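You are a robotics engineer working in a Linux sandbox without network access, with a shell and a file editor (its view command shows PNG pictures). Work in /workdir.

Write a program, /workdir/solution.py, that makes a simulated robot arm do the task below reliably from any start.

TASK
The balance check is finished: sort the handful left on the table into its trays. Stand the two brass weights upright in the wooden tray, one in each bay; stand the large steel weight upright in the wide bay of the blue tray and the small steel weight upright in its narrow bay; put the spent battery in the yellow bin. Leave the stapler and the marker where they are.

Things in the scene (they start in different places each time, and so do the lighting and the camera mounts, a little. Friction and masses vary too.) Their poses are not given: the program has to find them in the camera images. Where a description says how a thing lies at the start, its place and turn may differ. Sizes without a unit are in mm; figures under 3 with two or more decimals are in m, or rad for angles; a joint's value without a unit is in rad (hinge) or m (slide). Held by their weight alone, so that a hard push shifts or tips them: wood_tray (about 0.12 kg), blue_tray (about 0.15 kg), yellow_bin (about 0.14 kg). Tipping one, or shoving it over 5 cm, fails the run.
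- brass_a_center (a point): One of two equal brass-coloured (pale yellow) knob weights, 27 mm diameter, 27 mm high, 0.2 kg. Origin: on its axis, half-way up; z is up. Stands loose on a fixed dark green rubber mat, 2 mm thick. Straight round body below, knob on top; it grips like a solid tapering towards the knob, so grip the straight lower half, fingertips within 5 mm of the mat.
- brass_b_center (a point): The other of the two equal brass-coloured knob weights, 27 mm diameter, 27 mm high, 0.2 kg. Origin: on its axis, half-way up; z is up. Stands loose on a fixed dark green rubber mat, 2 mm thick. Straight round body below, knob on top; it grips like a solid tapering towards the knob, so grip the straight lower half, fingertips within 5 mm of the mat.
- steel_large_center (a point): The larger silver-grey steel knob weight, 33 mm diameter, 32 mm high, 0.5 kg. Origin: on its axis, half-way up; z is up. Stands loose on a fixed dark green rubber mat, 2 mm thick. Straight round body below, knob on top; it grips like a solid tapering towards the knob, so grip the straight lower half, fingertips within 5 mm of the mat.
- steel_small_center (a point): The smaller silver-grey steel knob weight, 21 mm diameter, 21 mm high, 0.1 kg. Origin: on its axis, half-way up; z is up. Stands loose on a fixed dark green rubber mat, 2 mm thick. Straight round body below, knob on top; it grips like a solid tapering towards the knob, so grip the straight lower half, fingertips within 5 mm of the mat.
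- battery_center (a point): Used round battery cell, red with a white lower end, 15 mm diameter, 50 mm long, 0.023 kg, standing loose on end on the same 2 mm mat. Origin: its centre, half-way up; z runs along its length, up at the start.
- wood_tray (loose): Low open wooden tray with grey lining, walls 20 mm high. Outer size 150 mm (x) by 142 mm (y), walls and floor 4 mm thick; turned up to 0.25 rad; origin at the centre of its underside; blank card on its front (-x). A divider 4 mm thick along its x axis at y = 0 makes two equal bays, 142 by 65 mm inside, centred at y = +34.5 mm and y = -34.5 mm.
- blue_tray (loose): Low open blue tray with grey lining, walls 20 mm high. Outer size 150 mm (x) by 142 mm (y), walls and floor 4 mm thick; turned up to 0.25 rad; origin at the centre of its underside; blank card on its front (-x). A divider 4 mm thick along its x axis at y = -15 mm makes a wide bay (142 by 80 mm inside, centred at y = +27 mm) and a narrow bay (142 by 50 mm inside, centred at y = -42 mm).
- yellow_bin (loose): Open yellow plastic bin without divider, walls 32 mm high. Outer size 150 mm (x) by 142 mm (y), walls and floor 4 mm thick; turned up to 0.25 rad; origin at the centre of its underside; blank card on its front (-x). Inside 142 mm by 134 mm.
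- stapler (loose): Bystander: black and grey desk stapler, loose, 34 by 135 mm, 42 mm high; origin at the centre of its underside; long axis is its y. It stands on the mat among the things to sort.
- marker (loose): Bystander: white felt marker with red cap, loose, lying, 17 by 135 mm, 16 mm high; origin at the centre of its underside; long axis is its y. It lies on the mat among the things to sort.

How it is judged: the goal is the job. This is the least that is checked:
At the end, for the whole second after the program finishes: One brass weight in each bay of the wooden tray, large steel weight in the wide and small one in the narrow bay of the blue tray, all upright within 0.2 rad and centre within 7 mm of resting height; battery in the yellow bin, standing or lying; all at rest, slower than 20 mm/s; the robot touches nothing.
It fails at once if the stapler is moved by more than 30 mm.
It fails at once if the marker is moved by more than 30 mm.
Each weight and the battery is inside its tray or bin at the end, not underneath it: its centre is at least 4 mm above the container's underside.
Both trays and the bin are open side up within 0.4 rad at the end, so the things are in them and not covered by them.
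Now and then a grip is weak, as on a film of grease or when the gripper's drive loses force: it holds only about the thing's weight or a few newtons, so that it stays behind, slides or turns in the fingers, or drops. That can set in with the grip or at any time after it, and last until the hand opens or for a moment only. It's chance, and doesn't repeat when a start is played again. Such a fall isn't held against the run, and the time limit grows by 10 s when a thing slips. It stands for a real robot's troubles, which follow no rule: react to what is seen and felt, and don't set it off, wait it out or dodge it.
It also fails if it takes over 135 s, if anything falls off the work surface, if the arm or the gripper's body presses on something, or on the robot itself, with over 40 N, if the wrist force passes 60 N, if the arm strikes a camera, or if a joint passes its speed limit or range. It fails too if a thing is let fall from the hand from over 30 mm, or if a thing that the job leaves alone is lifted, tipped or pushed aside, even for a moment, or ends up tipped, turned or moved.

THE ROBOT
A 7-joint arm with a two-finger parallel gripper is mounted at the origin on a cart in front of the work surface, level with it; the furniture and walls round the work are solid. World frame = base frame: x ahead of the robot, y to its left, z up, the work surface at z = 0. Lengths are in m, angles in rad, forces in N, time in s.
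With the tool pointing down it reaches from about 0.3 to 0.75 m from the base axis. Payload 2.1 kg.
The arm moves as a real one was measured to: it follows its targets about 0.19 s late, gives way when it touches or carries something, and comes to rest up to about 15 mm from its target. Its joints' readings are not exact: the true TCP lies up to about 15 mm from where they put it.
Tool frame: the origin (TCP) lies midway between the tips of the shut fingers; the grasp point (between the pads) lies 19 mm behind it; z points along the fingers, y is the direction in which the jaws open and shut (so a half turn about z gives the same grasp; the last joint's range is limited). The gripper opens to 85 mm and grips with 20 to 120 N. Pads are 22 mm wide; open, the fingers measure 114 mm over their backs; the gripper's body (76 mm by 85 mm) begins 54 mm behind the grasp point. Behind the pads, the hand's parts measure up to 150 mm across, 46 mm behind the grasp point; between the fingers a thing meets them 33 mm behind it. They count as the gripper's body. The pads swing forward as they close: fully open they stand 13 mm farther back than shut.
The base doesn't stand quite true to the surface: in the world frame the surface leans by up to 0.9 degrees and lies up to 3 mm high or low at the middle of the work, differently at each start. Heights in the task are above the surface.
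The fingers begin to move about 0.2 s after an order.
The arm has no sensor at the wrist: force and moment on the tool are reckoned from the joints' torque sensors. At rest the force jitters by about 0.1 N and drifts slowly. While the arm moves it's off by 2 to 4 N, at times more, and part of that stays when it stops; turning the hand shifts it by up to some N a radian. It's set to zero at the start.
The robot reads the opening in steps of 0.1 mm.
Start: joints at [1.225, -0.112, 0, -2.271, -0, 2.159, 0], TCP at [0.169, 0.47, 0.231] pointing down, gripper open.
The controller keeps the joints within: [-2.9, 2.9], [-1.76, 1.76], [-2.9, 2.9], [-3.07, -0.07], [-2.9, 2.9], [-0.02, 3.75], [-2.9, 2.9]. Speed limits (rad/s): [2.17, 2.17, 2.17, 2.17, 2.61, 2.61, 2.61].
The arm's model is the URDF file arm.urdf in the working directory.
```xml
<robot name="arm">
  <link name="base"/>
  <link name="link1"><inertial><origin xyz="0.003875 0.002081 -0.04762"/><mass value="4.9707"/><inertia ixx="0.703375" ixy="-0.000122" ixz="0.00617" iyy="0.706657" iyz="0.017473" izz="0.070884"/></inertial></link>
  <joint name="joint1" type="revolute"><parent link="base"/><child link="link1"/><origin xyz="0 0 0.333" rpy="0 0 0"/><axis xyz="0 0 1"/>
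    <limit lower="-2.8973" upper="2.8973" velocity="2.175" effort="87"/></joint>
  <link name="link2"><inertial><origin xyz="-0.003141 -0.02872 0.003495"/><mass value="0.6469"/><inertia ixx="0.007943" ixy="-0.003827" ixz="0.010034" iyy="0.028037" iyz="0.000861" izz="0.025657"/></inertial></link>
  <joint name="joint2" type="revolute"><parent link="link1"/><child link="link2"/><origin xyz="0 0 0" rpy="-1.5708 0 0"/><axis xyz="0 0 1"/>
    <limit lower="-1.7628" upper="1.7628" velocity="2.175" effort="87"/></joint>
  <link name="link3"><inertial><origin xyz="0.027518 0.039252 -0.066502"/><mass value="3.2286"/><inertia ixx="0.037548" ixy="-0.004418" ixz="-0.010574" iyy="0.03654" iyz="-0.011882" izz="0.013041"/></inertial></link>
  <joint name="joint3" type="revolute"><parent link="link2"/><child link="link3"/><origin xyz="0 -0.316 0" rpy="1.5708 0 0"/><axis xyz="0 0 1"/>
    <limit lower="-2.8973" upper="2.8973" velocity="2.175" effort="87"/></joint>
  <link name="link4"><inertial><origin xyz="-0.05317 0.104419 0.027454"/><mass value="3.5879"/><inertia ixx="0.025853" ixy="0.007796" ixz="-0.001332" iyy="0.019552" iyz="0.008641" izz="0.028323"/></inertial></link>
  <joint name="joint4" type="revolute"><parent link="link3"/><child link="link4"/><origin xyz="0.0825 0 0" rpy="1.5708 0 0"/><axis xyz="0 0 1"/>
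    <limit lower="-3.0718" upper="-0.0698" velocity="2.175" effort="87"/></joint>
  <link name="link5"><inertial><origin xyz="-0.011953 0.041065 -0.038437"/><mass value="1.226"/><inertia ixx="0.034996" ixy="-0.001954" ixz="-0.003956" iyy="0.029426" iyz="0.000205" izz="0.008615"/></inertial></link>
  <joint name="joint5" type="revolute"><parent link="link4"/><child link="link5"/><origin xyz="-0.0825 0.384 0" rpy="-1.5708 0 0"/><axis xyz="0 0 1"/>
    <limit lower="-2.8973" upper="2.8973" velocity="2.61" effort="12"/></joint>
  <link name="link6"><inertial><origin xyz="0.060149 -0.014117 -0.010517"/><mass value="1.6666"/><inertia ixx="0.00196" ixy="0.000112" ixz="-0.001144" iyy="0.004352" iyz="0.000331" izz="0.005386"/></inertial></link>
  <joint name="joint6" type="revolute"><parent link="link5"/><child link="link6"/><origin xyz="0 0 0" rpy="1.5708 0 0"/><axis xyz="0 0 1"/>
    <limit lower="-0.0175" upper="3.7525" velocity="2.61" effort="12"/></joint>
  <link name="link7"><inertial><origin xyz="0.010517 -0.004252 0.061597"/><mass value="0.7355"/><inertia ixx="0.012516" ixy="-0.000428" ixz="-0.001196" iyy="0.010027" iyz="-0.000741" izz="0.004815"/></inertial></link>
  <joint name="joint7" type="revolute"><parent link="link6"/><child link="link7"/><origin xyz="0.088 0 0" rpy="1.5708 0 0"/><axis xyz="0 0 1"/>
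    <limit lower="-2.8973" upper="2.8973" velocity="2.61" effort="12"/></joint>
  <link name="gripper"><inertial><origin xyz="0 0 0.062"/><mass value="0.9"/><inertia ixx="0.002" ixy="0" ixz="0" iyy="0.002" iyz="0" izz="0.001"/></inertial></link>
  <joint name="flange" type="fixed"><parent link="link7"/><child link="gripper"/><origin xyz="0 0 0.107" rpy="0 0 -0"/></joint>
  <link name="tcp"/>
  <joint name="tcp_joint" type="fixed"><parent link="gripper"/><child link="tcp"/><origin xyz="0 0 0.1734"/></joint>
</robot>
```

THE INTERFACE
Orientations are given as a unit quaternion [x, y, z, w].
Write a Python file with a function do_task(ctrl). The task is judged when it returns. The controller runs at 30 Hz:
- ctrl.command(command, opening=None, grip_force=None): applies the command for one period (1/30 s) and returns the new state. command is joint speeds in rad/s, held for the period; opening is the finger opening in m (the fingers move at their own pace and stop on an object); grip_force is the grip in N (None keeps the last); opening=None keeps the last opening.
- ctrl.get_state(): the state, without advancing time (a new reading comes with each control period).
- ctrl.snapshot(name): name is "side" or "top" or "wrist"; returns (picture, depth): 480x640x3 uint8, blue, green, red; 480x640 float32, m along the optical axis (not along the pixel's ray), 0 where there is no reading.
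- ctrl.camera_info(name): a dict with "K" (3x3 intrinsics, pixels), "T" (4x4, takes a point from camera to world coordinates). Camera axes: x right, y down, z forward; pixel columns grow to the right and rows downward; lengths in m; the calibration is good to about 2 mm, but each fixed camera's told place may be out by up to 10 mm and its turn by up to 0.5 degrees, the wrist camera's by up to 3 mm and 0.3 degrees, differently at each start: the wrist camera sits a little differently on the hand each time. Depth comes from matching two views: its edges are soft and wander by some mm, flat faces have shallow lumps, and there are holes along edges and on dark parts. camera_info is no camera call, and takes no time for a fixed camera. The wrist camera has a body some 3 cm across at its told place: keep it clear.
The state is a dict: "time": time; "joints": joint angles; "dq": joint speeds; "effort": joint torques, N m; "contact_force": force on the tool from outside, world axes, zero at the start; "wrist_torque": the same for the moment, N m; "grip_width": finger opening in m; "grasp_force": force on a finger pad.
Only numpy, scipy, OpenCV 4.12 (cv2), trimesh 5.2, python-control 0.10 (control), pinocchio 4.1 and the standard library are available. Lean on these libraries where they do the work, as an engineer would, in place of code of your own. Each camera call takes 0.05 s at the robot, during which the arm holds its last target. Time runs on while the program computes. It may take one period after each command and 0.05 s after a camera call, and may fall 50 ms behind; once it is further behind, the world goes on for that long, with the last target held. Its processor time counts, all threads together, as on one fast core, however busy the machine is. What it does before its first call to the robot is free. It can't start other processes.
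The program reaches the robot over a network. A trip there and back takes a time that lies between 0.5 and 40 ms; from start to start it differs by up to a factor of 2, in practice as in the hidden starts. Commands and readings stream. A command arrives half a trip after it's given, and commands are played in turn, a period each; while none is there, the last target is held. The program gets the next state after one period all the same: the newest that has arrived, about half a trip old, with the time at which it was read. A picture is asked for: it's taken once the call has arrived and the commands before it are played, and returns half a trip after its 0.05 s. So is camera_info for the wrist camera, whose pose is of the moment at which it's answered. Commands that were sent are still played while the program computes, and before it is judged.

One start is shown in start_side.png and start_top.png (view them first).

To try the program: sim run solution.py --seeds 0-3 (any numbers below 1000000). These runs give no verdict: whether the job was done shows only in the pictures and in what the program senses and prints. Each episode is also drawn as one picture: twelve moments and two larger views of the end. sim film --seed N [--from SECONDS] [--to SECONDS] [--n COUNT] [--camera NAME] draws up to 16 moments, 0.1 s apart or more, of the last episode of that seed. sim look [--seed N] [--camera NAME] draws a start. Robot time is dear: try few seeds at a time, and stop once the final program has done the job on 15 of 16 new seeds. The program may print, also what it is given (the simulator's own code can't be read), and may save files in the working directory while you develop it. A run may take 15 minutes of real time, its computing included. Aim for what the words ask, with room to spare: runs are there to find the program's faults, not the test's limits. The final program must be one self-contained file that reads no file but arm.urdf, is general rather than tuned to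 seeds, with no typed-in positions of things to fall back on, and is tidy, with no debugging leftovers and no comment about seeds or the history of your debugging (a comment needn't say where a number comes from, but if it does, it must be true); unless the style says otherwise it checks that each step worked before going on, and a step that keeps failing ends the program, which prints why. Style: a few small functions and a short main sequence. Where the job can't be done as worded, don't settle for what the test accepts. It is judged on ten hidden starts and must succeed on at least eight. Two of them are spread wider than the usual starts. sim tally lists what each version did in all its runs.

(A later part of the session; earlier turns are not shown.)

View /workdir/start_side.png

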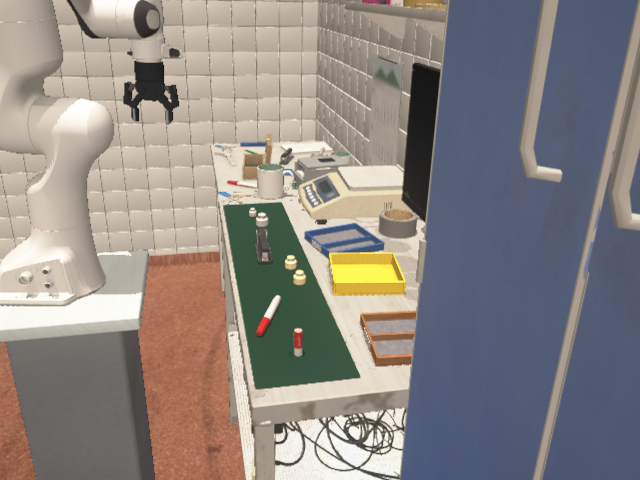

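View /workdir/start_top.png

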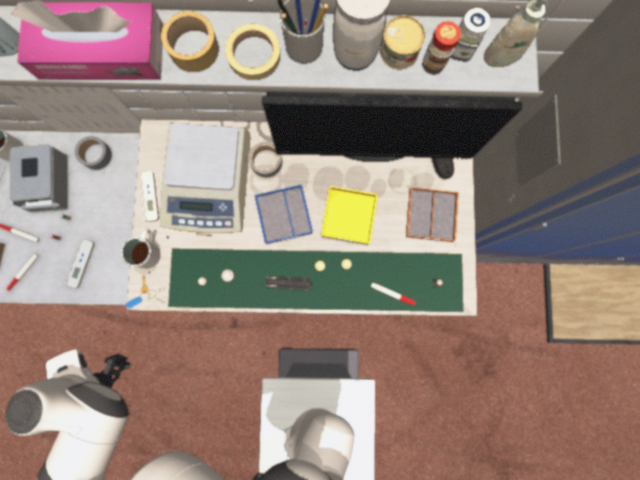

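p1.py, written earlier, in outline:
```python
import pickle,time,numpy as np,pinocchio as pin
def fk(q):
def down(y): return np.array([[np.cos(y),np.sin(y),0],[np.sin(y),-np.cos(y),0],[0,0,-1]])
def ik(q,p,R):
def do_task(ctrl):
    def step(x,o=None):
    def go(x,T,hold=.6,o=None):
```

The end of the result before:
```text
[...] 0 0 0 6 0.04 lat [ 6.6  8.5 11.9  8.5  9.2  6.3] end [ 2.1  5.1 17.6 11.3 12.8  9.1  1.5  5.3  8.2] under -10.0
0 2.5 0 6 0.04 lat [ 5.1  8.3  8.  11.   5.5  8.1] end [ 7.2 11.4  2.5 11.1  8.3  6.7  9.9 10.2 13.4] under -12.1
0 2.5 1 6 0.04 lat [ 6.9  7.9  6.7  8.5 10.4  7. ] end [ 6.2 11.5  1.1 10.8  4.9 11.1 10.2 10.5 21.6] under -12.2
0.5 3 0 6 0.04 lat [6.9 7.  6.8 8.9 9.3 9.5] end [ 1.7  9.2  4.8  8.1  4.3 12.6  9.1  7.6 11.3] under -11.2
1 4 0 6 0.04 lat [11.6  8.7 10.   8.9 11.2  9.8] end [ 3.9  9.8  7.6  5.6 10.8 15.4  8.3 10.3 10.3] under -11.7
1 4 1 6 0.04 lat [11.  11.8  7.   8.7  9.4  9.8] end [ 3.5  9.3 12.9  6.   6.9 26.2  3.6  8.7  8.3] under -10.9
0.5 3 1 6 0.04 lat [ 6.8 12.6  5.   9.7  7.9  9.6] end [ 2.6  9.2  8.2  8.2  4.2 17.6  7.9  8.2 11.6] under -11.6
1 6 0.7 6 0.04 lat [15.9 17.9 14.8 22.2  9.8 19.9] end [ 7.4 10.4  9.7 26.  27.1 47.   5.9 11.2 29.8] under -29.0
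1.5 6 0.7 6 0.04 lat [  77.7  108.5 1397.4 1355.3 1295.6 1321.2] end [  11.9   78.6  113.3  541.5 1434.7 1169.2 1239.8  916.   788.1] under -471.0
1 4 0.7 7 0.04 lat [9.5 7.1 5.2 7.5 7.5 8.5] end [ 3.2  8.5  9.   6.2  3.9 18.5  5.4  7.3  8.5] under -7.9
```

```bash
cd /workdir; cat > a4.py <<'E'
import numpy as np,pinocchio as pin
from p1 import m,d,F,fk,ik,down
np.set_printoptions(precision=1,suppress=True,linewidth=170)
p0=np.load('d/model.npy');I=np.eye(7);G=m.getFrameId('gripper')
def mats(q,p):
    J=pin.computeFrameJacobian(m,d,q,G,pin.LOCAL_WORLD_ALIGNED);A=J[:3].T@J[:3];B=J[3:].T@J[3:]
    return p[0]*A+p[1]*B+np.diag(p[4:11]),p[2]*A+p[3]*B+np.diag(p[11:18]),pin.crba(m,d,q)+p[25]*I,J
def run(kp,ki,ff,lag,mf,ke,net=.04,seed=0):
    p=p0.copy()
    if seed:p[:25]*=np.exp(np.random.default_rng(seed).normal(0,.12,25))
    x=np.array([.45,.2,.09,0]);q=ik(np.array([.4,.3,0,-2.3,0,2.6,.4]),x[:3],down(0));v=q*0;qr=q.copy();b=q*0;fr=q*0;h=1/240
    refs=[q.copy()]*10;Ts=[q.copy()]*60;out=[];load=0
    for x1,T,hold,load in [([.42,-.1,.08,.7],1.4,.5,0),([.424,-.103,.015,.7],1,.4,0),([.424,-.103,.075,.7],.8,.1,5),([.63,-.3,.075,-1.57],2,.4,5),([.63,-.3,.015,-1.57],1,.4,5),([.63,-.3,.08,-1.57],.8,.1,0),([.45,.35,.08,0],2,.4,0),([.452,.353,.015,0],1,.4,0),([.452,.353,.08,0],.8,.4,2)]:
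        x0=x;x1=np.array(x1);n=int(T*30);E=[]
        for i in range(1,n+int(hold*30)+1):
            u=min(1,i/n);x=x0+(x1-x0)*u**3*(10-15*u+6*u*u);qr=ik(qr,x[:3],down(x[3]));refs.append(qr)
            e=refs[-1-lag]-q;b=np.clip(b+ki*np.clip(e,-.01,.01)/30,-.06,.06)
            vr=(refs[-1]-refs[-2])*30;ar=(refs[-1]-2*refs[-2]+refs[-3])*900
            fr=np.clip(fr+(vr+ke*e)/30/.002,-1,1)
            K,D,M,J=mats(qr,p0)
            tg=qr+kp*e+b+np.linalg.solve(K,D@vr+mf*M@ar+ff*fr*p0[18:25]-np.log(p0[27:34])+J[2]*load)
            a=Ts[-1];tg=a+np.clip(tg-a,-2/30,2/30);K,D,M,J=mats(q,p)
            for k in range(8):
                Ts.append(a+(tg-a)*(k+1)/8)
                rhs=M@v+h*(K@(Ts[-1-int(max(0,p[26]-.03-.033+net)/h)]-q)+np.log(p[27:34])-J[2]*load-pin.nonLinearEffects(m,d,q,v)+pin.computeGeneralizedGravity(m,d,q))
                for it in range(4):v=np.linalg.solve(M+h*D+h*np.diag(p[18:25]/np.sqrt(v*v+1e-8+(1e-4 if it==0 else 0))),rhs)
                q=q+h*v
            E.append(fk(q).translation-x1[:3])
        E=np.array(E)*1e3;vert=abs(x1-x0)[:2].max()<.01
        out.append((np.linalg.norm(E[n//2 if x1[2]<.05 else 0:,:2],axis=1).max() if vert else 0,np.linalg.norm(E[-1]), E[:,2].min() if x1[2]<.05 else 0))
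    o=np.array(out);print(kp,ki,ff,lag,mf,ke,net,seed,'lat',o[o[:,0]>0,0],'end',o[[0,1,3,4,6,7],1],'under',o[:,2].min().round(1))
for net,seed in ((0,0),(.02,1),(-.01,2)):
  print()
  for a in [(0,0,1,2,1,0),(0,2,1,2,1,0),(0,2,.8,2,1,0),(0,2,.8,2,0,0),(.5,2,.8,2,1,0),(0,2,.8,2,1,2),(0,1.5,.9,2,1,1),(.3,3,.8,2,1,1)]:run(*a,net=net,seed=seed)
E
python a4.py
```

```text

0 0 1 2 1 0 0 0 lat [2.1 1.9 1.7 3.5 1.4 1.7] end [1.3 1.6 0.6 1.8 0.9 1.6] under -1.1
0 2 1 2 1 0 0 0 lat [2.9 1.4 1.3 2.8 1.9 1.6] end [1.3 1.2 1.3 1.4 1.8 1.3] under -0.6
0 2 0.8 2 1 0 0 0 lat [2.8 2.9 1.4 3.2 2.6 2.8] end [1.2 1.3 1.4 1.5 2.  1.4] under -0.8
0 2 0.8 2 0 0 0 0 lat [3.  4.8 4.  3.2 4.4 4.3] end [1.9 7.2 3.2 1.7 8.2 3.6] under -7.9
0.5 2 0.8 2 1 0 0 0 lat [3.1 2.2 1.  2.4 2.9 2. ] end [0.7 0.8 1.  0.4 1.7 0.6] under -0.0
0 2 0.8 2 1 2 0 0 lat [2.7 2.  1.2 2.2 2.6 2. ] end [1.3 1.1 1.4 1.3 2.  1.3] under -0.8
0 1.5 0.9 2 1 1 0 0 lat [3.1 1.6 0.8 2.4 3.  1.5] end [1.5 1.1 1.3 0.9 2.6 1. ] under -0.8
0.3 3 0.8 2 1 1 0 0 lat [2.8 1.8 0.9 2.2 2.2 1.8] end [0.3 1.1 0.9 0.8 1.  1.1] under -0.0

0 0 1 2 1 0 0.02 1 lat [2.2 3.1 2.4 4.4 1.9 2.5] end [1.8 2.6 1.7 2.2 1.8 2.1] under -1.7
0 2 1 2 1 0 0.02 1 lat [2.6 2.9 1.  3.7 2.5 2.5] end [2.4 1.3 1.4 1.1 2.  0.3] under -1.5
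0 2 0.8 2 1 0 0.02 1 lat [2.6 3.4 1.4 3.6 3.5 2.9] end [1.2 2.1 1.5 1.2 1.1 1.1] under -2.0
0 2 0.8 2 0 0 0.02 1 lat [2.9 7.  2.6 4.2 6.2 3.7] end [3.8 7.2 5.4 2.5 5.9 2.1] under -8.7
0.5 2 0.8 2 1 0 0.02 1 lat [2.9 2.7 1.1 2.7 2.7 2.4] end [0.8 1.1 1.  0.5 0.7 0.8] under -0.7
0 2 0.8 2 1 2 0.02 1 lat [2.8 1.7 1.4 2.5 3.6 2.4] end [1.  1.9 1.3 1.  1.  1. ] under -2.0
0 1.5 0.9 2 1 1 0.02 1 lat [2.6 1.9 1.2 2.4 2.6 1.9] end [1.4 1.9 0.8 0.3 1.7 0.3] under -2.0
0.3 3 0.8 2 1 1 0.02 1 lat [3.  2.1 1.5 2.3 2.8 2.5] end [0.8 1.4 1.3 1.5 0.6 1.4] under -1.2

0 0 1 2 1 0 -0.01 2 lat [2.4 3.7 1.7 3.6 1.7 3.2] end [1.9 2.7 1.7 1.8 2.  2.1] under -2.3
0 2 1 2 1 0 -0.01 2 lat [3.4 2.  1.9 3.3 1.8 4.4] end [3.5 2.  2.6 2.1 4.9 1.7] under 0.0
0 2 0.8 2 1 0 -0.01 2 lat [3.4 3.6 3.7 4.1 4.5 3.3] end [2.7 2.1 4.1 2.2 5.2 1.9] under 0.0
0 2 0.8 2 0 0 -0.01 2 lat [5.4 2.7 4.8 3.2 4.9 4. ] end [3.4 3.2 3.2 2.3 9.4 1. ] under -6.8
0.5 2 0.8 2 1 0 -0.01 2 lat [3.1 3.1 2.2 3.1 3.1 3. ] end [1.6 1.  2.2 0.5 2.6 0.7] under 0.0
0 2 0.8 2 1 2 -0.01 2 lat [3.3 2.3 2.6 2.2 4.8 3.1] end [2.6 1.8 4.3 2.  5.2 1.9] under 0.0
0 1.5 0.9 2 1 1 -0.01 2 lat [3.5 2.6 2.2 2.5 4.6 2.4] end [2.5 1.7 3.3 1.8 5.3 1.6] under 0.0
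0.3 3 0.8 2 1 1 -0.01 2 lat [2.9 2.9 1.5 2.6 2.6 2.9] end [1.4 1.1 3.2 0.7 2.2 0.7] under 0.0
```

```bash
cd /workdir; cat > solution.py <<'E'
"""Sort four knob weights and a battery into their trays, by wrist camera and touch.

A hand pose is [x, y, z, yaw]: the place of the TCP and the turn of the downward hand.
Places are in the frame that the joint readings give. That frame is a little warped, so
each thing and tray is measured again from close by, and heights are found by touch.
"""
from collections import deque, namedtuple

import cv2
import numpy as np
import pinocchio as pin
from scipy import ndimage
from scipy.optimize import least_squares

Kind = namedtuple("Kind", "diameter height knob mass")  # knob: its share of the diameter
Box = namedtuple("Box", "hue wall dividers")
Slot = namedtuple("Slot", "kind box y width")
Thing = namedtuple("Thing", "kind centre axis misfit cropped")
View = namedtuple("View", "points height hsv border")

KINDS = {"battery": Kind(0.015, 0.050, 1.0, 0.023),
         "large steel weight": Kind(0.033, 0.032, 0.62, 0.5),
         "brass weight": Kind(0.027, 0.027, 0.62, 0.2),
         "small steel weight": Kind(0.021, 0.021, 0.62, 0.1)}
BOXES = {"wooden tray": Box((6, 19), 0.020, [0.0]),
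         "blue tray": Box((98, 118), 0.020, [-0.015]),
         "yellow bin": Box((22, 36), 0.032, [])}
SLOTS = [Slot("battery", "yellow bin", 0.0, 0.134),
         Slot("large steel weight", "blue tray", 0.027, 0.080),
         Slot("brass weight", "wooden tray", 0.0345, 0.065),
         Slot("brass weight", "wooden tray", -0.0345, 0.065),
         Slot("small steel weight", "blue tray", -0.042, 0.050)]
BOX_HALF = np.array([0.073, 0.069])  # to the middle of the walls
BOX_FLOOR, MAT = 0.004, 0.002
SURVEY_POSES = [np.array([0.54, y, 0.30, 0.0]) for y in (0.28, 0.0, -0.28)]
UP = np.array([0.0, 0.0, 1.0])
DT = 1 / 30
FULL_OPEN, GRIP_FORCE = 0.085, 50.0
FREE_SPEED, CARRY_SPEED, NEAR_SPEED, TOUCH_SPEED = 0.35, 0.22, 0.10, 0.015
MAX_FAILURES = 4  # for one slot, or for one search

# The arm's compliance and joint friction, fitted to a logged run.
HAND_STIFFNESS, HAND_DAMPING = np.repeat([418, 15.5], 3), np.repeat([44, 2.3], 3)
JOINT_STIFFNESS = np.diag([18.6, 23.7, 34.8, 15.4, 41.7, 27.9, 13.6])
JOINT_DAMPING = np.diag([3.1, 6.7, 2.6, 3.7, 3.0, 2.5, 1.8])
FRICTION = np.array([0.55, 0.88, 0.62, 0.75, 0.64, 0.89, 0.46])
TORQUE_OFFSET = np.array([0.1, -0.53, 0.09, -0.2, 0.0, 0.0, 0.07])
ROTOR_INERTIA = 0.07 * np.eye(7)


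class StepFailed(Exception):
    """A step did not have its intended result."""


# ---------------------------------------------------------------- moving

def rotation(yaw):
    return pin.rpy.rpyToMatrix(np.pi, 0.0, yaw)


class Arm:
    """Follows hand poses, making up for the arm's lag, friction and load."""

    def __init__(self, ctrl):
        self.ctrl = ctrl
        self.model = pin.buildModelFromUrdf("arm.urdf")
        self.data = self.model.createData()
        self.state = ctrl.get_state()
        self.target = np.array(self.state["joints"])
        self.wanted = deque([self.target] * 3, maxlen=3)
        self.trim, self.drag = np.zeros(7), np.zeros(7)
        self.opening, self.load = FULL_OPEN, 0.0
        hand = self.hand()
        self.pose = np.r_[hand.translation, pin.rpy.matrixToRpy(hand.rotation)[2]]

    def hand(self, q=None):
        """The TCP's frame at joints q, by default the measured ones."""
        pin.framesForwardKinematics(self.model, self.data, self.state["joints"] if q is None else q)
        return self.data.oMf[self.model.getFrameId("tcp")].copy()

    def jacobian(self, q, frame):
        return pin.computeFrameJacobian(self.model, self.data, q, self.model.getFrameId(frame),
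                                        pin.LOCAL_WORLD_ALIGNED)

    def solve(self, pose):
        """Joints for a nearby pose, with the elbow kept in the vertical plane."""
        q = self.wanted[-1]
        for _ in range(3):
            hand = self.hand(q)
            error = np.r_[pose[:3] - hand.translation, pin.log3(rotation(pose[3]) @ hand.rotation.T), -q[2]]
            q = q + np.linalg.solve(np.vstack([self.jacobian(q, "tcp"), np.eye(7)[2]]), error)
        return q

    def step(self, pose):
        """Head for a nearby pose for one control period."""
        self.pose = np.array(pose)
        self.wanted.append(self.solve(pose))
        older, last, q = self.wanted
        speed, acceleration = (q - last) / DT, (q - 2 * last + older) / DT ** 2
        error = np.clip(older - self.state["joints"], -0.01, 0.01)
        self.trim = np.clip(self.trim + 2.5 * error * DT, -0.04, 0.04)
        self.drag = np.clip(self.drag + (speed + error) * DT / 0.002, -1, 1)
        jac = self.jacobian(q, "gripper")
        torque = ((pin.crba(self.model, self.data, q) + ROTOR_INERTIA) @ acceleration
                  + (jac.T * HAND_DAMPING @ jac + JOINT_DAMPING) @ speed
                  + 0.9 * FRICTION * self.drag + TORQUE_OFFSET + jac[2] * 9.81 * self.load)
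        lead = np.linalg.solve(jac.T * HAND_STIFFNESS @ jac + JOINT_STIFFNESS, torque)
        limit = 0.8 * self.model.velocityLimit
        command = np.clip((q + lead + 0.4 * error + self.trim - self.target) / DT, -limit, limit)
        self.target = self.target + command * DT
        self.state = self.ctrl.command(command, opening=self.opening, grip_force=GRIP_FORCE)

    def wait(self, seconds):
        for _ in range(round(seconds / DT)):
            self.step(self.pose)

    def move(self, poses, speed, watch=None):
        """Pass smoothly through the poses, and brake as soon as watch() turns true."""
        corners = np.vstack([self.pose, poses])
        times = np.r_[0, np.cumsum(np.linalg.norm(np.diff(corners, axis=0) / [speed, speed, speed, 1.1], axis=1))]
        window = np.hanning(17) / np.hanning(17).sum()
        recent = deque([self.pose] * len(window), maxlen=len(window))
        for t in np.arange(DT, times[-1] + DT, DT):
            if watch and watch():
                break
            recent.append([np.interp(t, times, column) for column in corners.T])
            self.step(window @ np.array(recent))
        for _ in window:
            recent.append(recent[-1])
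            self.step(window @ np.array(recent))

    def move_z(self, z, speed=NEAR_SPEED, watch=None):
        self.move(np.r_[self.pose[:2], z, self.pose[3]], speed, watch)

    def touch_down(self, lowest):
        """Creep down until something is felt, and return the TCP's height there."""
        forces = deque([self.state["contact_force"][2]], maxlen=15)
        speed = 0.0
        while self.pose[2] > lowest:
            speed = min(speed + TOUCH_SPEED / 5, TOUCH_SPEED)
            self.step(self.pose - [0, 0, speed * DT, 0])
            force, z = self.state["contact_force"][2], self.hand().translation[2]
            if force > np.median(forces) + 4.0 or z > self.pose[2] + 0.006:
                return z
            forces.append(force)
        raise StepFailed("felt no surface where one was seen")

    def set_fingers(self, opening):
        self.opening = opening
        self.wait(0.3 + abs(opening - self.state["grip_width"]) / 0.12)


# ---------------------------------------------------------------- seeing

def look(arm):
    """The wrist camera's points, without the hand, and their height above the table."""
    picture, depth = arm.ctrl.snapshot("wrist")
    info = arm.ctrl.camera_info("wrist")
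    v, u = np.indices(depth.shape, dtype=np.float32)
    rays = cv2.transform(np.dstack([u, v, np.ones_like(u)]), np.linalg.inv(info["K"]))
    points = cv2.transform(rays * depth[..., None], info["T"][:3])
    x, y, z = cv2.split(cv2.transform(points, arm.hand().inverse().homogeneous[:3]))
    hidden = np.uint8((depth > 0) & (z < 0.008) & (abs(x) < 0.045) & (abs(y) < 0.085))
    hidden[[0, -1]] = hidden[:, [0, -1]] = 1
    distance = cv2.distanceTransform(1 - hidden, cv2.DIST_L2, 3)
    kernel = np.ones((3, 3), np.uint8)
    jump = cv2.dilate(depth, kernel) - cv2.erode(np.where(depth > 0, depth, np.float32(9)), kernel)
    keep = (depth > 0) & (distance > 4) & (jump < 0.002 + 0.03 * depth) & (points[..., 2] > -0.05)
    points, hsv = points[keep], cv2.cvtColor(picture, cv2.COLOR_BGR2HSV)[keep]
    return View(points, height_above_table(points, hsv), hsv, distance[keep] < 7)


def height_above_table(points, hsv):
    mat = points[(hsv[:, 0] > 60) & (hsv[:, 0] < 92) & (hsv[:, 1] > 60)][::10].astype(float)
    if len(mat) < 200:
        raise StepFailed("the mat is not in view")
    plane = np.array([0, 0, np.median(mat[:, 2])])
    basis = np.c_[mat[:, :2], np.ones(len(mat))]
    for tolerance in (0.015, 0.005, 0.002):
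        near = abs(basis @ plane - mat[:, 2]) < tolerance
        plane = np.linalg.lstsq(basis[near], mat[near, 2], rcond=None)[0]
    return points[:, 2] - points[:, :2] @ plane[:2] - plane[2] + MAT


def clusters(points, cell):
    """Index arrays of the groups of points that hang together as seen from above."""
    if len(points) == 0:
        return []
    cells = tuple(((points[:, :2] - points[:, :2].min(0)) / cell).astype(int).T)
    grid = np.zeros((cells[0].max() + 1, cells[1].max() + 1), bool)
    grid[cells] = True
    labels = ndimage.label(grid, np.ones((3, 3)))[0][cells]
    return [index for index, in ndimage.value_indices(labels).values()]


def thinned(points, count):
    return points[::len(points) // count + 1].astype(float)


def in_frame(points, pose):
    """The x and y of points in the frame of a pose [x, y, z, yaw]."""
    return (points[..., :2] - pose[:2]) @ pin.utils.rotate("z", float(pose[3]))[:2, :2]


def wall_distance(points, name, pose):
    x, y = in_frame(points, pose).T
    outside = np.maximum(abs(x) - BOX_HALF[0], abs(y) - BOX_HALF[1])
    return np.min([abs(outside)] + [np.maximum(abs(y - d), outside) for d in BOXES[name].dividers], axis=0)


def find_box(view, name, guess=None):
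    """The pose [x, y, z, yaw] of a tray or bin, fitted to its coloured walls."""
    box, hue = BOXES[name], view.hsv[:, 0]
    walls = ((hue >= box.hue[0]) & (hue <= box.hue[1]) & (view.hsv[:, 1] > 110)
             & (view.height > 0.55 * box.wall) & (view.height < box.wall + 0.006))
    points = view.points[walls]
    points[:, 2] -= view.height[walls]
    if guess is None:
        groups = [points[index] for index in clusters(points, 0.006)]
        points = max(groups, key=lambda g: cv2.contourArea(cv2.convexHull(g[:, :2].copy())), default=points)
    else:
        points = points[wall_distance(points, name, guess) < 0.025]
    if len(points) < 200:
        raise StepFailed(f"the {name} is not in view")
    if guess is None:
        centre, _, angle = cv2.minAreaRect(points[:, :2].copy())
        guess = np.r_[centre, 0, np.radians((angle + 45) % 90 - 45)]
    points = thinned(points, 800)
    fit = least_squares(lambda p: np.r_[wall_distance(points, name, p), points[:, 2].mean() - p[2],
                                        [0.3, 0.3, 0, 0.03] * (p - guess)],
                        guess, loss="soft_l1", f_scale=0.002, max_nfev=25)
    if np.median(fit.fun) > 0.004:
        raise StepFailed(f"the {name} does not show its known shape")
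    return fit.x


def surface_distance(points, kind, centre, axis):
    """Signed distance to a round body with a knob on top."""
    along = (points - centre) @ axis
    radial = np.linalg.norm(points - centre - np.outer(along, axis), axis=1)
    body = np.maximum(radial - kind.diameter / 2, along - 0.12 * kind.height)
    knob = np.maximum(radial - kind.knob * kind.diameter / 2, along - kind.height / 2)
    return np.maximum(np.minimum(body, knob), -along - kind.height / 2)


def fit_thing(points, name, floor, heading):
    """Centre, axis and misfit of a thing standing (heading None) or lying on the floor."""
    kind = KINDS[name]
    z = floor + (kind.height if heading is None else kind.diameter) / 2

    def axis(p):
        return UP if heading is None else np.array([np.cos(p[3]), np.sin(p[3]), 0])

    def misfit(p):
        return np.r_[surface_distance(points, kind, p[:3], axis(p)), 5 * (p[2] - z)]

    start = np.r_[points[:, :2].mean(0), z, [] if heading is None else heading]
    fit = least_squares(misfit, start, loss="soft_l1", f_scale=0.001, x_scale="jac", max_nfev=12)
    return fit.x[:3], axis(fit.x), np.mean(abs(fit.fun))


def identify(points, hsv, floor, cropped):
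    """The thing that a group of points shows, or None."""
    hue, saturation = hsv[:, 0], hsv[:, 1]
    if np.mean(((hue < 8) | (hue > 170)) & (saturation > 100)) > 0.1:
        names = ["battery"]
    elif np.median(saturation) > 32:
        names = ["battery", "brass weight"]
    else:
        names = ["battery", "large steel weight", "small steel weight"]
    top = np.percentile(points[:, 2], 95) - floor
    points = thinned(points, 200)
    fits = []
    for name in names:
        headings = [None] if abs(top - KINDS[name].height) < 0.006 else []
        if abs(top - KINDS[name].diameter) < 0.005:
            headings += list(np.arange(4) * np.pi / 2)
        for heading in headings:
            fits.append(Thing(name, *fit_thing(points, name, floor, heading), cropped))
            if heading is None and fits[-1].misfit < 0.0007:
                break
    best = min(fits, key=lambda thing: thing.misfit, default=None)
    return best if best and best.misfit < 0.0016 else None


def find_things(view, boxes, near=None):
    """The weights and batteries in a view, or only in the part of it near a place."""
    index = np.flatnonzero((view.height > 0.010) & (view.height < 0.065))
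    if near is not None:
        index = index[np.linalg.norm(view.points[index, :2] - near[:2], axis=1) < 0.08]
    for name, pose in boxes.items():
        wall = (wall_distance(view.points[index], name, pose) < 0.014) & (view.hsv[index, 1] > 100)
        hue = view.hsv[index, 0]
        index = index[~(wall & (hue >= BOXES[name].hue[0]) & (hue <= BOXES[name].hue[1]))]
    things = []
    for group in clusters(view.points[index], 0.003):
        group = index[group]
        points = view.points[group]
        if len(group) < 60 or not 0.010 < max(cv2.minAreaRect(points[:, :2].copy())[1]) < 0.062:
            continue
        boxed = any(np.all(abs(in_frame(points.mean(0), pose)) < BOX_HALF) for pose in boxes.values())
        floor = np.median(points[:, 2] - view.height[group]) + (BOX_FLOOR if boxed else MAT)
        things.append(identify(points, view.hsv[group], floor, view.border[group].any()))
    return [thing for thing in things if thing]


def skyline(view):
    """The highest point in each 5 mm square of all that rises from the table."""
    points = view.points[view.height > 0.010].astype(float)
    points = points[np.argsort(-points[:, 2])]
    return points[np.unique(np.floor(points[:, :2] / 0.005) @ [1000, 1], return_index=True)[1]]


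def upright(thing):
    return thing.axis[2] > 0.9


def floor_under(thing):
    kind = KINDS[thing.kind]
    return thing.centre[2] - (kind.height if upright(thing) else kind.diameter) / 2


def fills(thing, slot, boxes):
    x, y = in_frame(thing.centre, boxes[slot.box])
    return (thing.kind == slot.kind and (upright(thing) or thing.kind == "battery")
            and abs(x) < BOX_HALF[0] and abs(y - slot.y) < slot.width / 2)


def apart(a, b):
    return np.linalg.norm(a[..., :2] - b[:2], axis=-1)


class Scene:
    """Boxes, things and obstacles, as seen in one pass along the table."""

    def __init__(self, views):
        merged = View(*map(np.concatenate, zip(*views)))
        self.boxes = {name: find_box(merged, name) for name in BOXES}
        self.obstacles = skyline(merged)
        self.things = []
        seen = [thing for view in views for thing in find_things(view, self.boxes) if not thing.cropped]
        for thing in sorted(seen, key=lambda thing: thing.misfit):
            if all(apart(thing.centre, other.centre) > 0.016 for other in self.things):
                self.things.append(thing)

    def remove(self, thing):
        self.things = [other for other in self.things if other is not thing]
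        self.obstacles = self.without(thing)

    def add(self, thing):
        self.things.append(thing)
        kind = KINDS[thing.kind]
        turns = np.linspace(0, 2 * np.pi, 16)
        rim = np.c_[np.cos(turns) * kind.diameter, np.sin(turns) * kind.diameter, np.full(16, kind.height)] / 2
        self.obstacles = np.vstack([self.obstacles, thing.centre + rim])

    def without(self, thing):
        return self.obstacles[surface_distance(self.obstacles, KINDS[thing.kind], thing.centre, thing.axis) > 0.009]

    def open_slots(self):
        return [slot for slot in SLOTS if not any(fills(thing, slot, self.boxes) for thing in self.things)]

    def loose_things(self, kind):
        """The things of a kind that are not needed where they are."""
        loose = [thing for thing in self.things if thing.kind == kind]
        for slot in SLOTS:
            holder = next((thing for thing in loose if fills(thing, slot, self.boxes)), None)
            loose = [thing for thing in loose if thing is not holder]
        return loose


# ---------------------------------------------------------------- keeping clear

def hand_gaps(obstacles, pose, opening):
    """For each obstacle and part of the hand: the gap sideways, and the TCP height at which they meet."""
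    parts = np.array([  # centre x, y; half size x, y; height above the fingertips
        [0, 0, 0.012, opening / 2 + 0.013, 0.0],      # fingers
        [0, 0, 0.020, opening / 2 + 0.032, 0.038],    # lower links
        [0, 0, 0.020, 0.075, 0.052],                  # upper links
        [0, 0, 0.044, 0.044, 0.070],                  # body and wrist
        [-0.06, 0, 0.042, 0.020, 0.122],              # camera
        [0.037, -0.037, 0.042, 0.042, 0.165]])        # lug on the wrist
    obstacles = obstacles[apart(obstacles, pose) < 0.14]
    side = (abs(in_frame(obstacles, pose)[:, None] - parts[:, :2]) - parts[:, 2:4]).max(2)
    return side, obstacles[:, 2:] - parts[:, 4]


def roomiest(obstacles, poses, opening, preferred_yaw):
    """Of the poses the wrist can reach, the one with the most room, turned no more than is useful."""
    def merit(pose):
        side, meeting = hand_gaps(obstacles, pose, opening)
        return np.maximum(side, pose[2] - meeting).min(initial=0.025) - 0.003 * abs(pose[3] - preferred_yaw)

    return max((pose for pose in poses if abs(np.arctan2(pose[1], pose[0]) - pose[3]) < 2.6), key=merit)


def plan_route(obstacles, start, goal, opening):
    """A level route to above the goal: short, and passing over as little as possible."""
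    def rate(corners):
        poses = np.vstack([np.linspace(a, b, int(apart(a, b) / 0.015 + abs(a[3] - b[3]) / 0.3) + 2)
                           for a, b in zip(corners, corners[1:])])
        needs = np.array([meeting[side < 0.012].max(initial=goal[2] - 0.06)
                          for side, meeting in (hand_gaps(obstacles, pose, opening) for pose in poses)])
        return np.sum(1 + 100 * (needs - goal[2] + 0.06)), needs.max(), corners[1:]

    routes = [np.array([start, [x, *start[1:]], [x, *goal[1:]], goal]) for x in (0.39, 0.46, 0.53)]
    _, need, corners = min(map(rate, routes + [np.array([start, goal])]), key=lambda rating: rating[0])
    corners[:, 2] = max(goal[2], need + 0.018)
    return corners


def travel(arm, obstacles, goal, speed, watch=None):
    """Rise as far as needed and go to the goal, or to straight above it."""
    width = max(arm.opening, arm.state["grip_width"])
    route = plan_route(obstacles, arm.pose, goal, width)
    if arm.pose[2] < route[0, 2] - 0.003:
        arm.move_z(route[0, 2], watch=watch)
    route[:-1, 2] = arm.pose[2]
    if arm.pose[2] > route[-1, 2] + 0.003:
        route = np.vstack([route[:-1], np.r_[route[-1, :2], arm.pose[2], route[-1, 3]], route[-1]])
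    arm.move(route, speed, watch)
    arm.wait(0.2)


# ---------------------------------------------------------------- the job

def survey(arm):
    """Look over the whole table, from the nearer end."""
    arm.opening, arm.load = FULL_OPEN, 0.0
    arm.move_z(max(arm.pose[2], 0.16), CARRY_SPEED)
    views = []
    for pose in SURVEY_POSES[::1 if arm.pose[1] > 0 else -1]:
        arm.move(pose, FREE_SPEED)
        arm.wait(0.2)
        views.append(look(arm))
    return Scene(views)


def look_at(arm, scene, kind, place):
    """Measure from close by the thing that should be at a place."""
    things = [thing for thing in find_things(look(arm), scene.boxes, place)
              if thing.kind == kind and apart(thing.centre, place) < 0.03]
    if not things:
        raise StepFailed(f"the {kind} is not where it should be")
    return min(things, key=lambda thing: apart(thing.centre, place))


def pad_retreat(opening):
    """How far the fingertips stand behind the TCP; they swing on 57 mm links."""
    return 0.057 - np.sqrt(0.057 ** 2 - (opening / 2 - 0.005) ** 2)


def pick(arm, scene, thing):
    """Grip a thing, and return how far the TCP is above the thing's underside."""
    kind = KINDS[thing.kind]
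    if upright(thing):
        yaws = np.linspace(-2.4, 2.4, 33)
    elif thing.kind == "battery":
        yaws = np.arctan2(thing.axis[1], thing.axis[0]) + np.pi * np.arange(-1, 2)
    else:
        raise StepFailed(f"the {thing.kind} lies on its side")
    opening = kind.diameter + 0.020
    grasp = roomiest(scene.without(thing), [np.r_[thing.centre[:2], floor_under(thing), yaw] for yaw in yaws],
                     opening, -0.8)
    arm.opening = opening
    travel(arm, scene.obstacles, grasp + [0, 0, 0.075, 0], FREE_SPEED)
    seen = look_at(arm, scene, thing.kind, thing.centre)
    floor = floor_under(seen)
    tall = thing.kind == "battery" and upright(seen)
    hold = 0.016 if tall else 0.002 - pad_retreat(kind.diameter)
    above = np.r_[seen.centre[:2], arm.pose[2] - 0.01, grasp[3]]
    arm.move([above, np.r_[above[:2], floor + (hold if tall else 0.006), above[3]]], NEAR_SPEED)
    if not tall:
        felt = arm.touch_down(floor - 0.016) + pad_retreat(opening)
        if felt > floor + 0.007:
            raise StepFailed(f"a finger met something beside the {thing.kind}")
        arm.move_z(felt + hold)
    arm.set_fingers(0.0)
    if abs(arm.state["grip_width"] - kind.diameter) > 0.003:
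        raise StepFailed(f"the fingers did not close on the {thing.kind}")
    arm.load = kind.mass
    scene.remove(thing)
    return hold


def spot_in(slot, box, x, z, turn):
    """A hand pose in a slot, the jaws opening along the bay but for a turn."""
    return np.r_[box[:3] + pin.utils.rotate("z", float(box[3])) @ [x, slot.y, BOX_FLOOR + z], box[3] - np.pi / 2 + turn]


def place(arm, scene, slot, hold):
    """Carry the gripped thing to its slot, set it down and see that it is there."""
    width = arm.state["grip_width"]

    def dropped():
        return arm.state["grip_width"] < 0.5 * width

    def check_grip():
        if dropped():
            raise StepFailed(f"the {slot.kind} slipped out of the hand")

    box = scene.boxes[slot.box]
    opening = width + 0.014
    spot = roomiest(scene.obstacles, [spot_in(slot, box, x, hold, turn) for turn in (0, -0.3)
                                      for x in (-0.01, -0.03, 0.01, 0.03)], opening, box[3] - np.pi / 2)
    travel(arm, scene.obstacles, spot + [0, 0, 0.05, 0], CARRY_SPEED, dropped)
    check_grip()
    scene.boxes[slot.box] = find_box(look(arm), slot.box, box)
    spot = spot_in(slot, scene.boxes[slot.box], in_frame(spot, box)[0], hold, spot[3] - box[3] + np.pi / 2)
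    arm.move(np.r_[spot[:2], arm.pose[2], spot[3]], NEAR_SPEED, dropped)
    sag = 0.0 if arm.state["grip_width"] > width - 0.0005 and slot.kind != "battery" else 0.018
    arm.move_z(spot[2] + 0.009 + sag, watch=dropped)
    check_grip()
    arm.move_z(arm.touch_down(spot[2] - 0.015))
    arm.load = 0.0
    arm.set_fingers(opening)
    arm.move_z(spot[2] - hold + 0.085)
    arm.wait(0.1)
    thing = look_at(arm, scene, slot.kind, spot)
    if not fills(thing, slot, scene.boxes):
        raise StepFailed(f"the {slot.kind} does not stand in its place")
    scene.add(thing)


def fill(arm, scene, slot):
    loose = scene.loose_things(slot.kind)
    if not loose:
        raise StepFailed(f"no {slot.kind} is in sight")
    thing = min(loose, key=lambda thing: apart(thing.centre, arm.pose))
    place(arm, scene, slot, pick(arm, scene, thing))


def do_task(ctrl):
    arm = Arm(ctrl)
    failures = []
    while True:
        job = "survey"
        try:
            scene = survey(arm)
            if not scene.open_slots():
                print("Done: all five things are seen in their places.")
                return
            for job in sorted(scene.open_slots(), key=failures.count):
                fill(arm, scene, job)
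                print(f"{arm.state['time']:.0f} s: {job.kind} put in the {job.box}")
        except StepFailed as reason:
            print(f"{arm.state['time']:.0f} s: {reason}")
            failures.append(job)
            if failures.count(job) == MAX_FAILURES:
                print(f"Giving up after {MAX_FAILURES} tries: {reason}")
                return
E
cat > a5.py <<'E'
import pickle,time,numpy as np,solution as S
np.set_printoptions(precision=4,suppress=True,linewidth=170)
class C:
    def __init__(s,x):s.x=x
    def get_state(s):return s.x[3]
    def snapshot(s,n):return s.x[1]
    def camera_info(s,n):return s.x[2]
if __name__=='__main__':
    log,sh=pickle.load(open('d/p1.pkl','rb'));W=[s for s in sh if s[0]=='wrist']
    t=time.time();V=[S.look(S.Arm(C(w))) for w in W];print((time.time()-t)/len(W))
    t=time.time();sc=S.Scene(V[:3]);print(time.time()-t,sc.boxes,len(sc.obstacles))
    for i,v in enumerate(V):
        print(i)
        for t in S.find_things(v,sc.boxes):print('  ',*t)
    print(S.find_box(V[11],'wooden tray',sc.boxes['wooden tray']),S.find_box(V[12],'blue tray',sc.boxes['blue tray']))
    t=time.time();print(S.plan_route(sc.obstacles,np.array([.49,.33,.02,-.8]),np.array([.62,-.3,.06,-1.5]),.03),time.time()-t)
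E
OMP_NUM_THREADS=1 python a5.py
```

```text
0.02725085845360389
Traceback (most recent call last):
  File "/workdir/a5.py", line 11, in <module>
    t=time.time();sc=S.Scene(V[:3]);print(time.time()-t,sc.boxes,len(sc.obstacles))
                     ~~~~~~~^^^^^^^
  File "/workdir/solution.py", line 338, in __init__
    self.boxes = {name: find_box(merged, name) for name in BOXES}
                        ~~~~~~~~^^^^^^^^^^^^^^
  File "/workdir/solution.py", line 233, in find_box
    raise StepFailed(f"the {name} does not show its known shape")
solution.StepFailed: the wooden tray does not show its known shape
```

```bash
cd /workdir; cat > a6.py <<'E'
from a5 import *
import matplotlib; matplotlib.use('Agg'); import matplotlib.pyplot as plt
log,sh=pickle.load(open('d/p1.pkl','rb'));W=[s for s in sh if s[0]=='wrist']
fig,ax=plt.subplots(2,1,figsize=(20,14))
for w in W[:3]:
    v=S.look(S.Arm(C(w)));s=(v.height>.011)&(v.hsv[:,1]>110)
    ax[0].scatter(-v.points[s,1],v.points[s,0],s=1);a=ax[1].scatter(-v.points[s,1],v.points[s,0],c=v.hsv[s,0],s=1,cmap='nipy_spectral',vmin=0,vmax=40)
plt.colorbar(a)
for a in ax:a.set_aspect('equal');a.grid()
plt.tight_layout();plt.savefig('m.png',dpi=80)
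E
python a6.py
```

View /workdir/m.png

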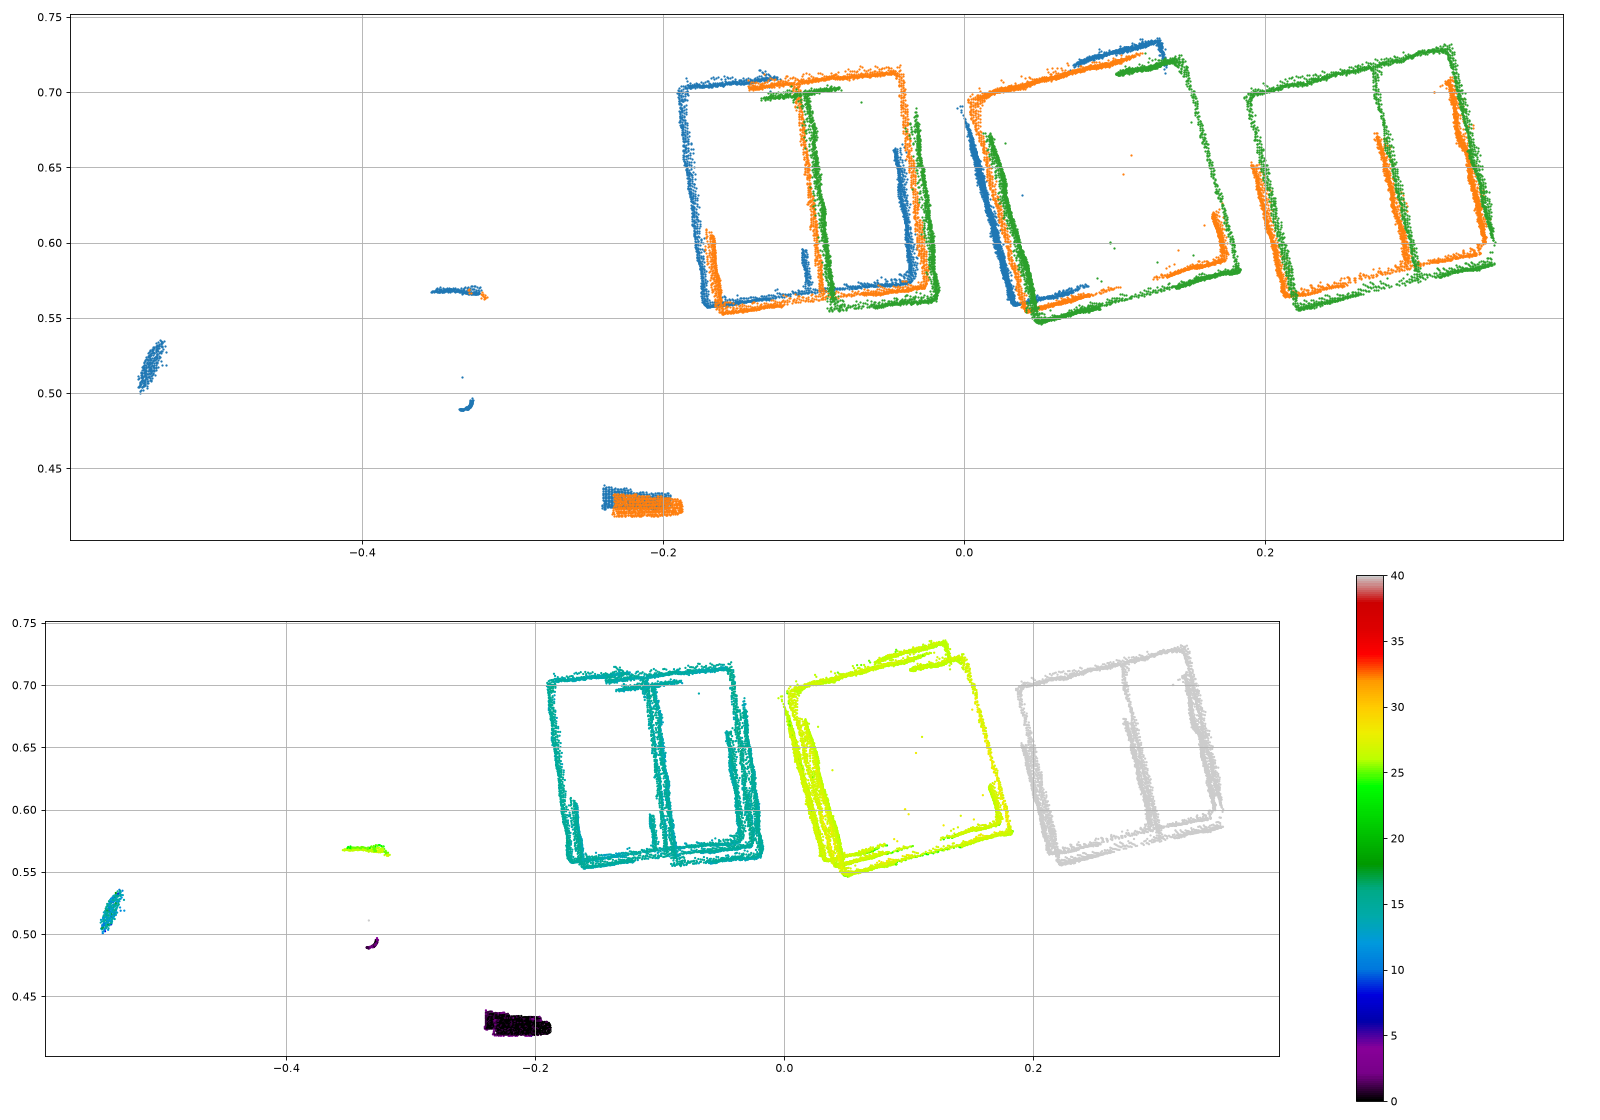

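```bash
cd /workdir; python - <<'E'
s=open('solution.py').read()
s=s.replace('''def find_box(view, name, guess=None):
    """The pose [x, y, z, yaw] of a tray or bin, fitted to its coloured walls."""
''','''def wall_points(view, name):
    """The points that have a box's colour and wall height, dropped onto the table."""
''')
a=s.index('    if guess is None:\n        groups');b=s.index('    points = thinned(points, 800)')
s=s[:a]+'''    return points


def find_box(views, name):
    """The pose [x, y, z, yaw] of a tray or bin, from the view that was nearest to it."""
    points = np.vstack([wall_points(view, name) for view in views])
    outlines = [cv2.convexHull(points[index, :2].copy()) for index in clusters(points, 0.006)]
    if not outlines:
        raise StepFailed(f"the {name} is not in view")
    centre, _, angle = cv2.minAreaRect(max(outlines, key=cv2.contourArea))
    nearest = min(views, key=lambda view: abs(view.y - centre[1]))
    return fit_box(nearest, name, np.r_[centre, 0, np.radians((angle + 45) % 90 - 45)])


def fit_box(view, name, guess):
    points = wall_points(view, name)
    points = points[wall_distance(points, name, guess) < 0.025]
    if len(points) < 200:
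        raise StepFailed(f"the {name} is not in view")
'''+s[b:]
s=s.replace('"points height hsv border"','"y points height hsv border"').replace('View(points, height_above','View(arm.pose[1], points, height_above')
s=s.replace('find_box(look(arm), slot.box, box)','fit_box(look(arm), slot.box, box)')
s=s.replace('''        merged = View(*map(np.concatenate, zip(*views)))
        self.boxes = {name: find_box(merged, name) for name in BOXES}
        self.obstacles = skyline(merged)
''','''        self.boxes = {name: find_box(views, name) for name in BOXES}
        self.obstacles = np.vstack([nearest_part(skyline(view), view, views) for view in views])
''')
s=s.replace('''        seen = [thing for view in views for thing in find_things(view, self.boxes) if not thing.cropped]
        for thing in sorted(seen, key=lambda thing: thing.misfit):
            if all(apart(thing.centre, other.centre) > 0.016 for other in self.things):
''','''        seen = [(abs(thing.centre[1] - view.y), thing) for view in views for thing in find_things(view, self.boxes)]
        for _, thing in sorted(seen, key=lambda sighting: sighting[0]):
            if not thing.cropped and all(apart(thing.centre, other.centre) > 0.024 for other in self.things):
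''')
s=s.replace('''def upright(thing):''','''def nearest_part(points, view, views):
    """Those of a view's points that no other view saw from clearly nearer."""
    nearest = abs(points[:, 1:2] - [other.y for other in views]).min(1)
    return points[abs(points[:, 1] - view.y) < nearest + 0.015]


def upright(thing):''')
s=s.replace('thing.centre, thing.axis) > 0.009]','thing.centre, thing.axis) > 0.012]')
s=s.replace("self.opening, self.load = FULL_OPEN, 0.0\n        hand","self.opening, self.load = FULL_OPEN, 0.0\n        hand")
open('solution.py','w').write(s)
E
sed -i 's/S.find_box(V/S.fit_box(V/g' a5.py; OMP_NUM_THREADS=1 python a5.py
```

```text
0.023174579326923076
0.28047847747802734 {'wooden tray': array([0.6346, 0.1028, 0.0121, 0.1211]), 'blue tray': array([ 0.6429, -0.271 ,  0.011 ,  0.2291]), 'yellow bin': array([ 0.6422, -0.0886,  0.0136,  0.2537])} 2251
0
   brass weight [ 0.4412 -0.0284  0.0227] [0. 0. 1.] 0.0007046207522455519 False
   large steel weight [0.4953 0.0413 0.0275] [0. 0. 1.] 0.0006491734625952914 False
   battery [0.4966 0.3348 0.0387] [0. 0. 1.] 0.0005268316167800445 False
   small steel weight [ 0.576  -0.0781  0.0288] [-0.6157  0.788   0.    ] 0.0012855250724514925 True
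   battery [0.7601 0.1794 0.0356] [ 0.2231 -0.9748  0.    ] 0.0011205002810150888 True
1
   brass weight [ 0.4128 -0.1888  0.0228] [0. 0. 1.] 0.0006446842556147155 False
   brass weight [ 0.4365 -0.0359  0.0223] [0. 0. 1.] 0.0006719764764899162 False
   battery [ 0.4815 -0.3165  0.0138] [ 0.9765 -0.2154  0.    ] 0.0010039549854978717 True
   small steel weight [ 0.4769 -0.2176  0.022 ] [0. 0. 1.] 0.0005461850968865113 False
   large steel weight [0.4915 0.0344 0.0262] [0. 0. 1.] 0.000651777733593176 False
   battery [0.5672 0.0961 0.0233] [-0.1457  0.9893  0.    ] 0.0008611255137132278 False
   small steel weight [ 0.7774 -0.377   0.032 ] [-0.8555  0.5178  0.    ] 0.001179855504654235 True
2
   brass weight [ 0.4056 -0.1943  0.0194] [0. 0. 1.] 0.000707601152817693 False
   brass weight [ 0.4292 -0.0412  0.0171] [0. 0. 1.] 0.0006195627701560332 False
   small steel weight [ 0.4687 -0.2232  0.0185] [0. 0. 1.] 0.0005664558129318996 False
   large steel weight [0.4827 0.0292 0.0194] [0. 0. 1.] 0.0007102530477233538 False
   battery [ 0.577  -0.2872  0.023 ] [ 0.2387 -0.9711  0.    ] 0.0007917168537840007 False
   large steel weight [0.7372 0.1312 0.032 ] [0. 0. 1.] 0.001391826005248302 True
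3
   brass weight [ 0.405  -0.1892  0.0199] [0. 0. 1.] 0.0005907696508446942 False
   brass weight [ 0.4275 -0.0361  0.0183] [0. 0. 1.] 0.0006357879840628038 True
   small steel weight [ 0.468  -0.218   0.0189] [0. 0. 1.] 0.0005032793599779435 False
4
   brass weight [ 0.4098 -0.1853  0.0226] [0. 0. 1.] 0.0005378378664239669 False
   brass weight [ 0.433  -0.032   0.0225] [0. 0. 1.] 0.0004677635395085546 False
   small steel weight [ 0.4728 -0.2133  0.0215] [0. 0. 1.] 0.0005524497526146406 False
   large steel weight [0.4869 0.0391 0.026 ] [0. 0. 1.] 0.0005003098440401769 True
5
   brass weight [ 0.4092 -0.1844  0.0227] [0. 0. 1.] 0.000648942326132718 True
   brass weight [ 0.432  -0.0309  0.0227] [0. 0. 1.] 0.0004908981559915138 True
   battery [ 0.4799 -0.2261  0.0172] [-0.3745  0.9272  0.    ] 0.0008124504419852167 True
6
   large steel weight [0.488  0.0346 0.0261] [0. 0. 1.] 0.0005623047075350803 False
   battery [0.5648 0.0966 0.0233] [ 0.1166 -0.9932  0.    ] 0.0005423770545600289 False
7
   battery [0.4929 0.3368 0.0382] [0. 0. 1.] 0.0005228658741068713 False
   battery [0.5727 0.1816 0.0245] [ 0.9986 -0.0534  0.    ] 0.0008585700253420737 True
   battery [0.5364 0.13   0.0211] [ 0.9688 -0.2478  0.    ] 0.0013793383120156895 True
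   battery [0.6152 0.5216 0.0281] [0.5484 0.8362 0.    ] 0.0008984566167742296 True
8
   brass weight [ 0.4355 -0.0282  0.0235] [0. 0. 1.] 0.0005268412315460396 False
   large steel weight [0.4899 0.0423 0.0278] [0. 0. 1.] 0.0006023860985787298 True
9
   brass weight [ 0.434  -0.0274  0.0231] [0. 0. 1.] 0.0007148177712909165 True
10
   battery [0.4219 0.2277 0.0194] [0.0015 1.     0.    ] 0.0005806896066864234 True
   battery [ 0.4493 -0.0239  0.0193] [ 0.9721 -0.2346  0.    ] 0.0010573821559452514 True
11
   battery [0.4258 0.215  0.0147] [-0.0949 -0.9955  0.    ] 0.0009019612853546991 True
   brass weight [ 0.4355 -0.0382  0.0205] [0. 0. 1.] 0.0006186728404813126 True
   large steel weight [0.49   0.0319 0.0245] [0. 0. 1.] 0.0005116405565974642 False
   battery [0.8071 0.2011 0.0264] [ 0.7637 -0.6456  0.    ] 0.0011674593911945505 True
12
   battery [ 0.4155 -0.1838  0.0143] [-0.313  -0.9497  0.    ] 0.0012155654143570234 True
   small steel weight [ 0.4667 -0.2261  0.0168] [0. 0. 1.] 0.0005121642776378026 False
[0.6352 0.1029 0.0106 0.1216] [ 0.6433 -0.2727  0.0083  0.2288]
[[ 0.62   -0.3     0.0836 -1.5   ]] 0.035147666931152344
```

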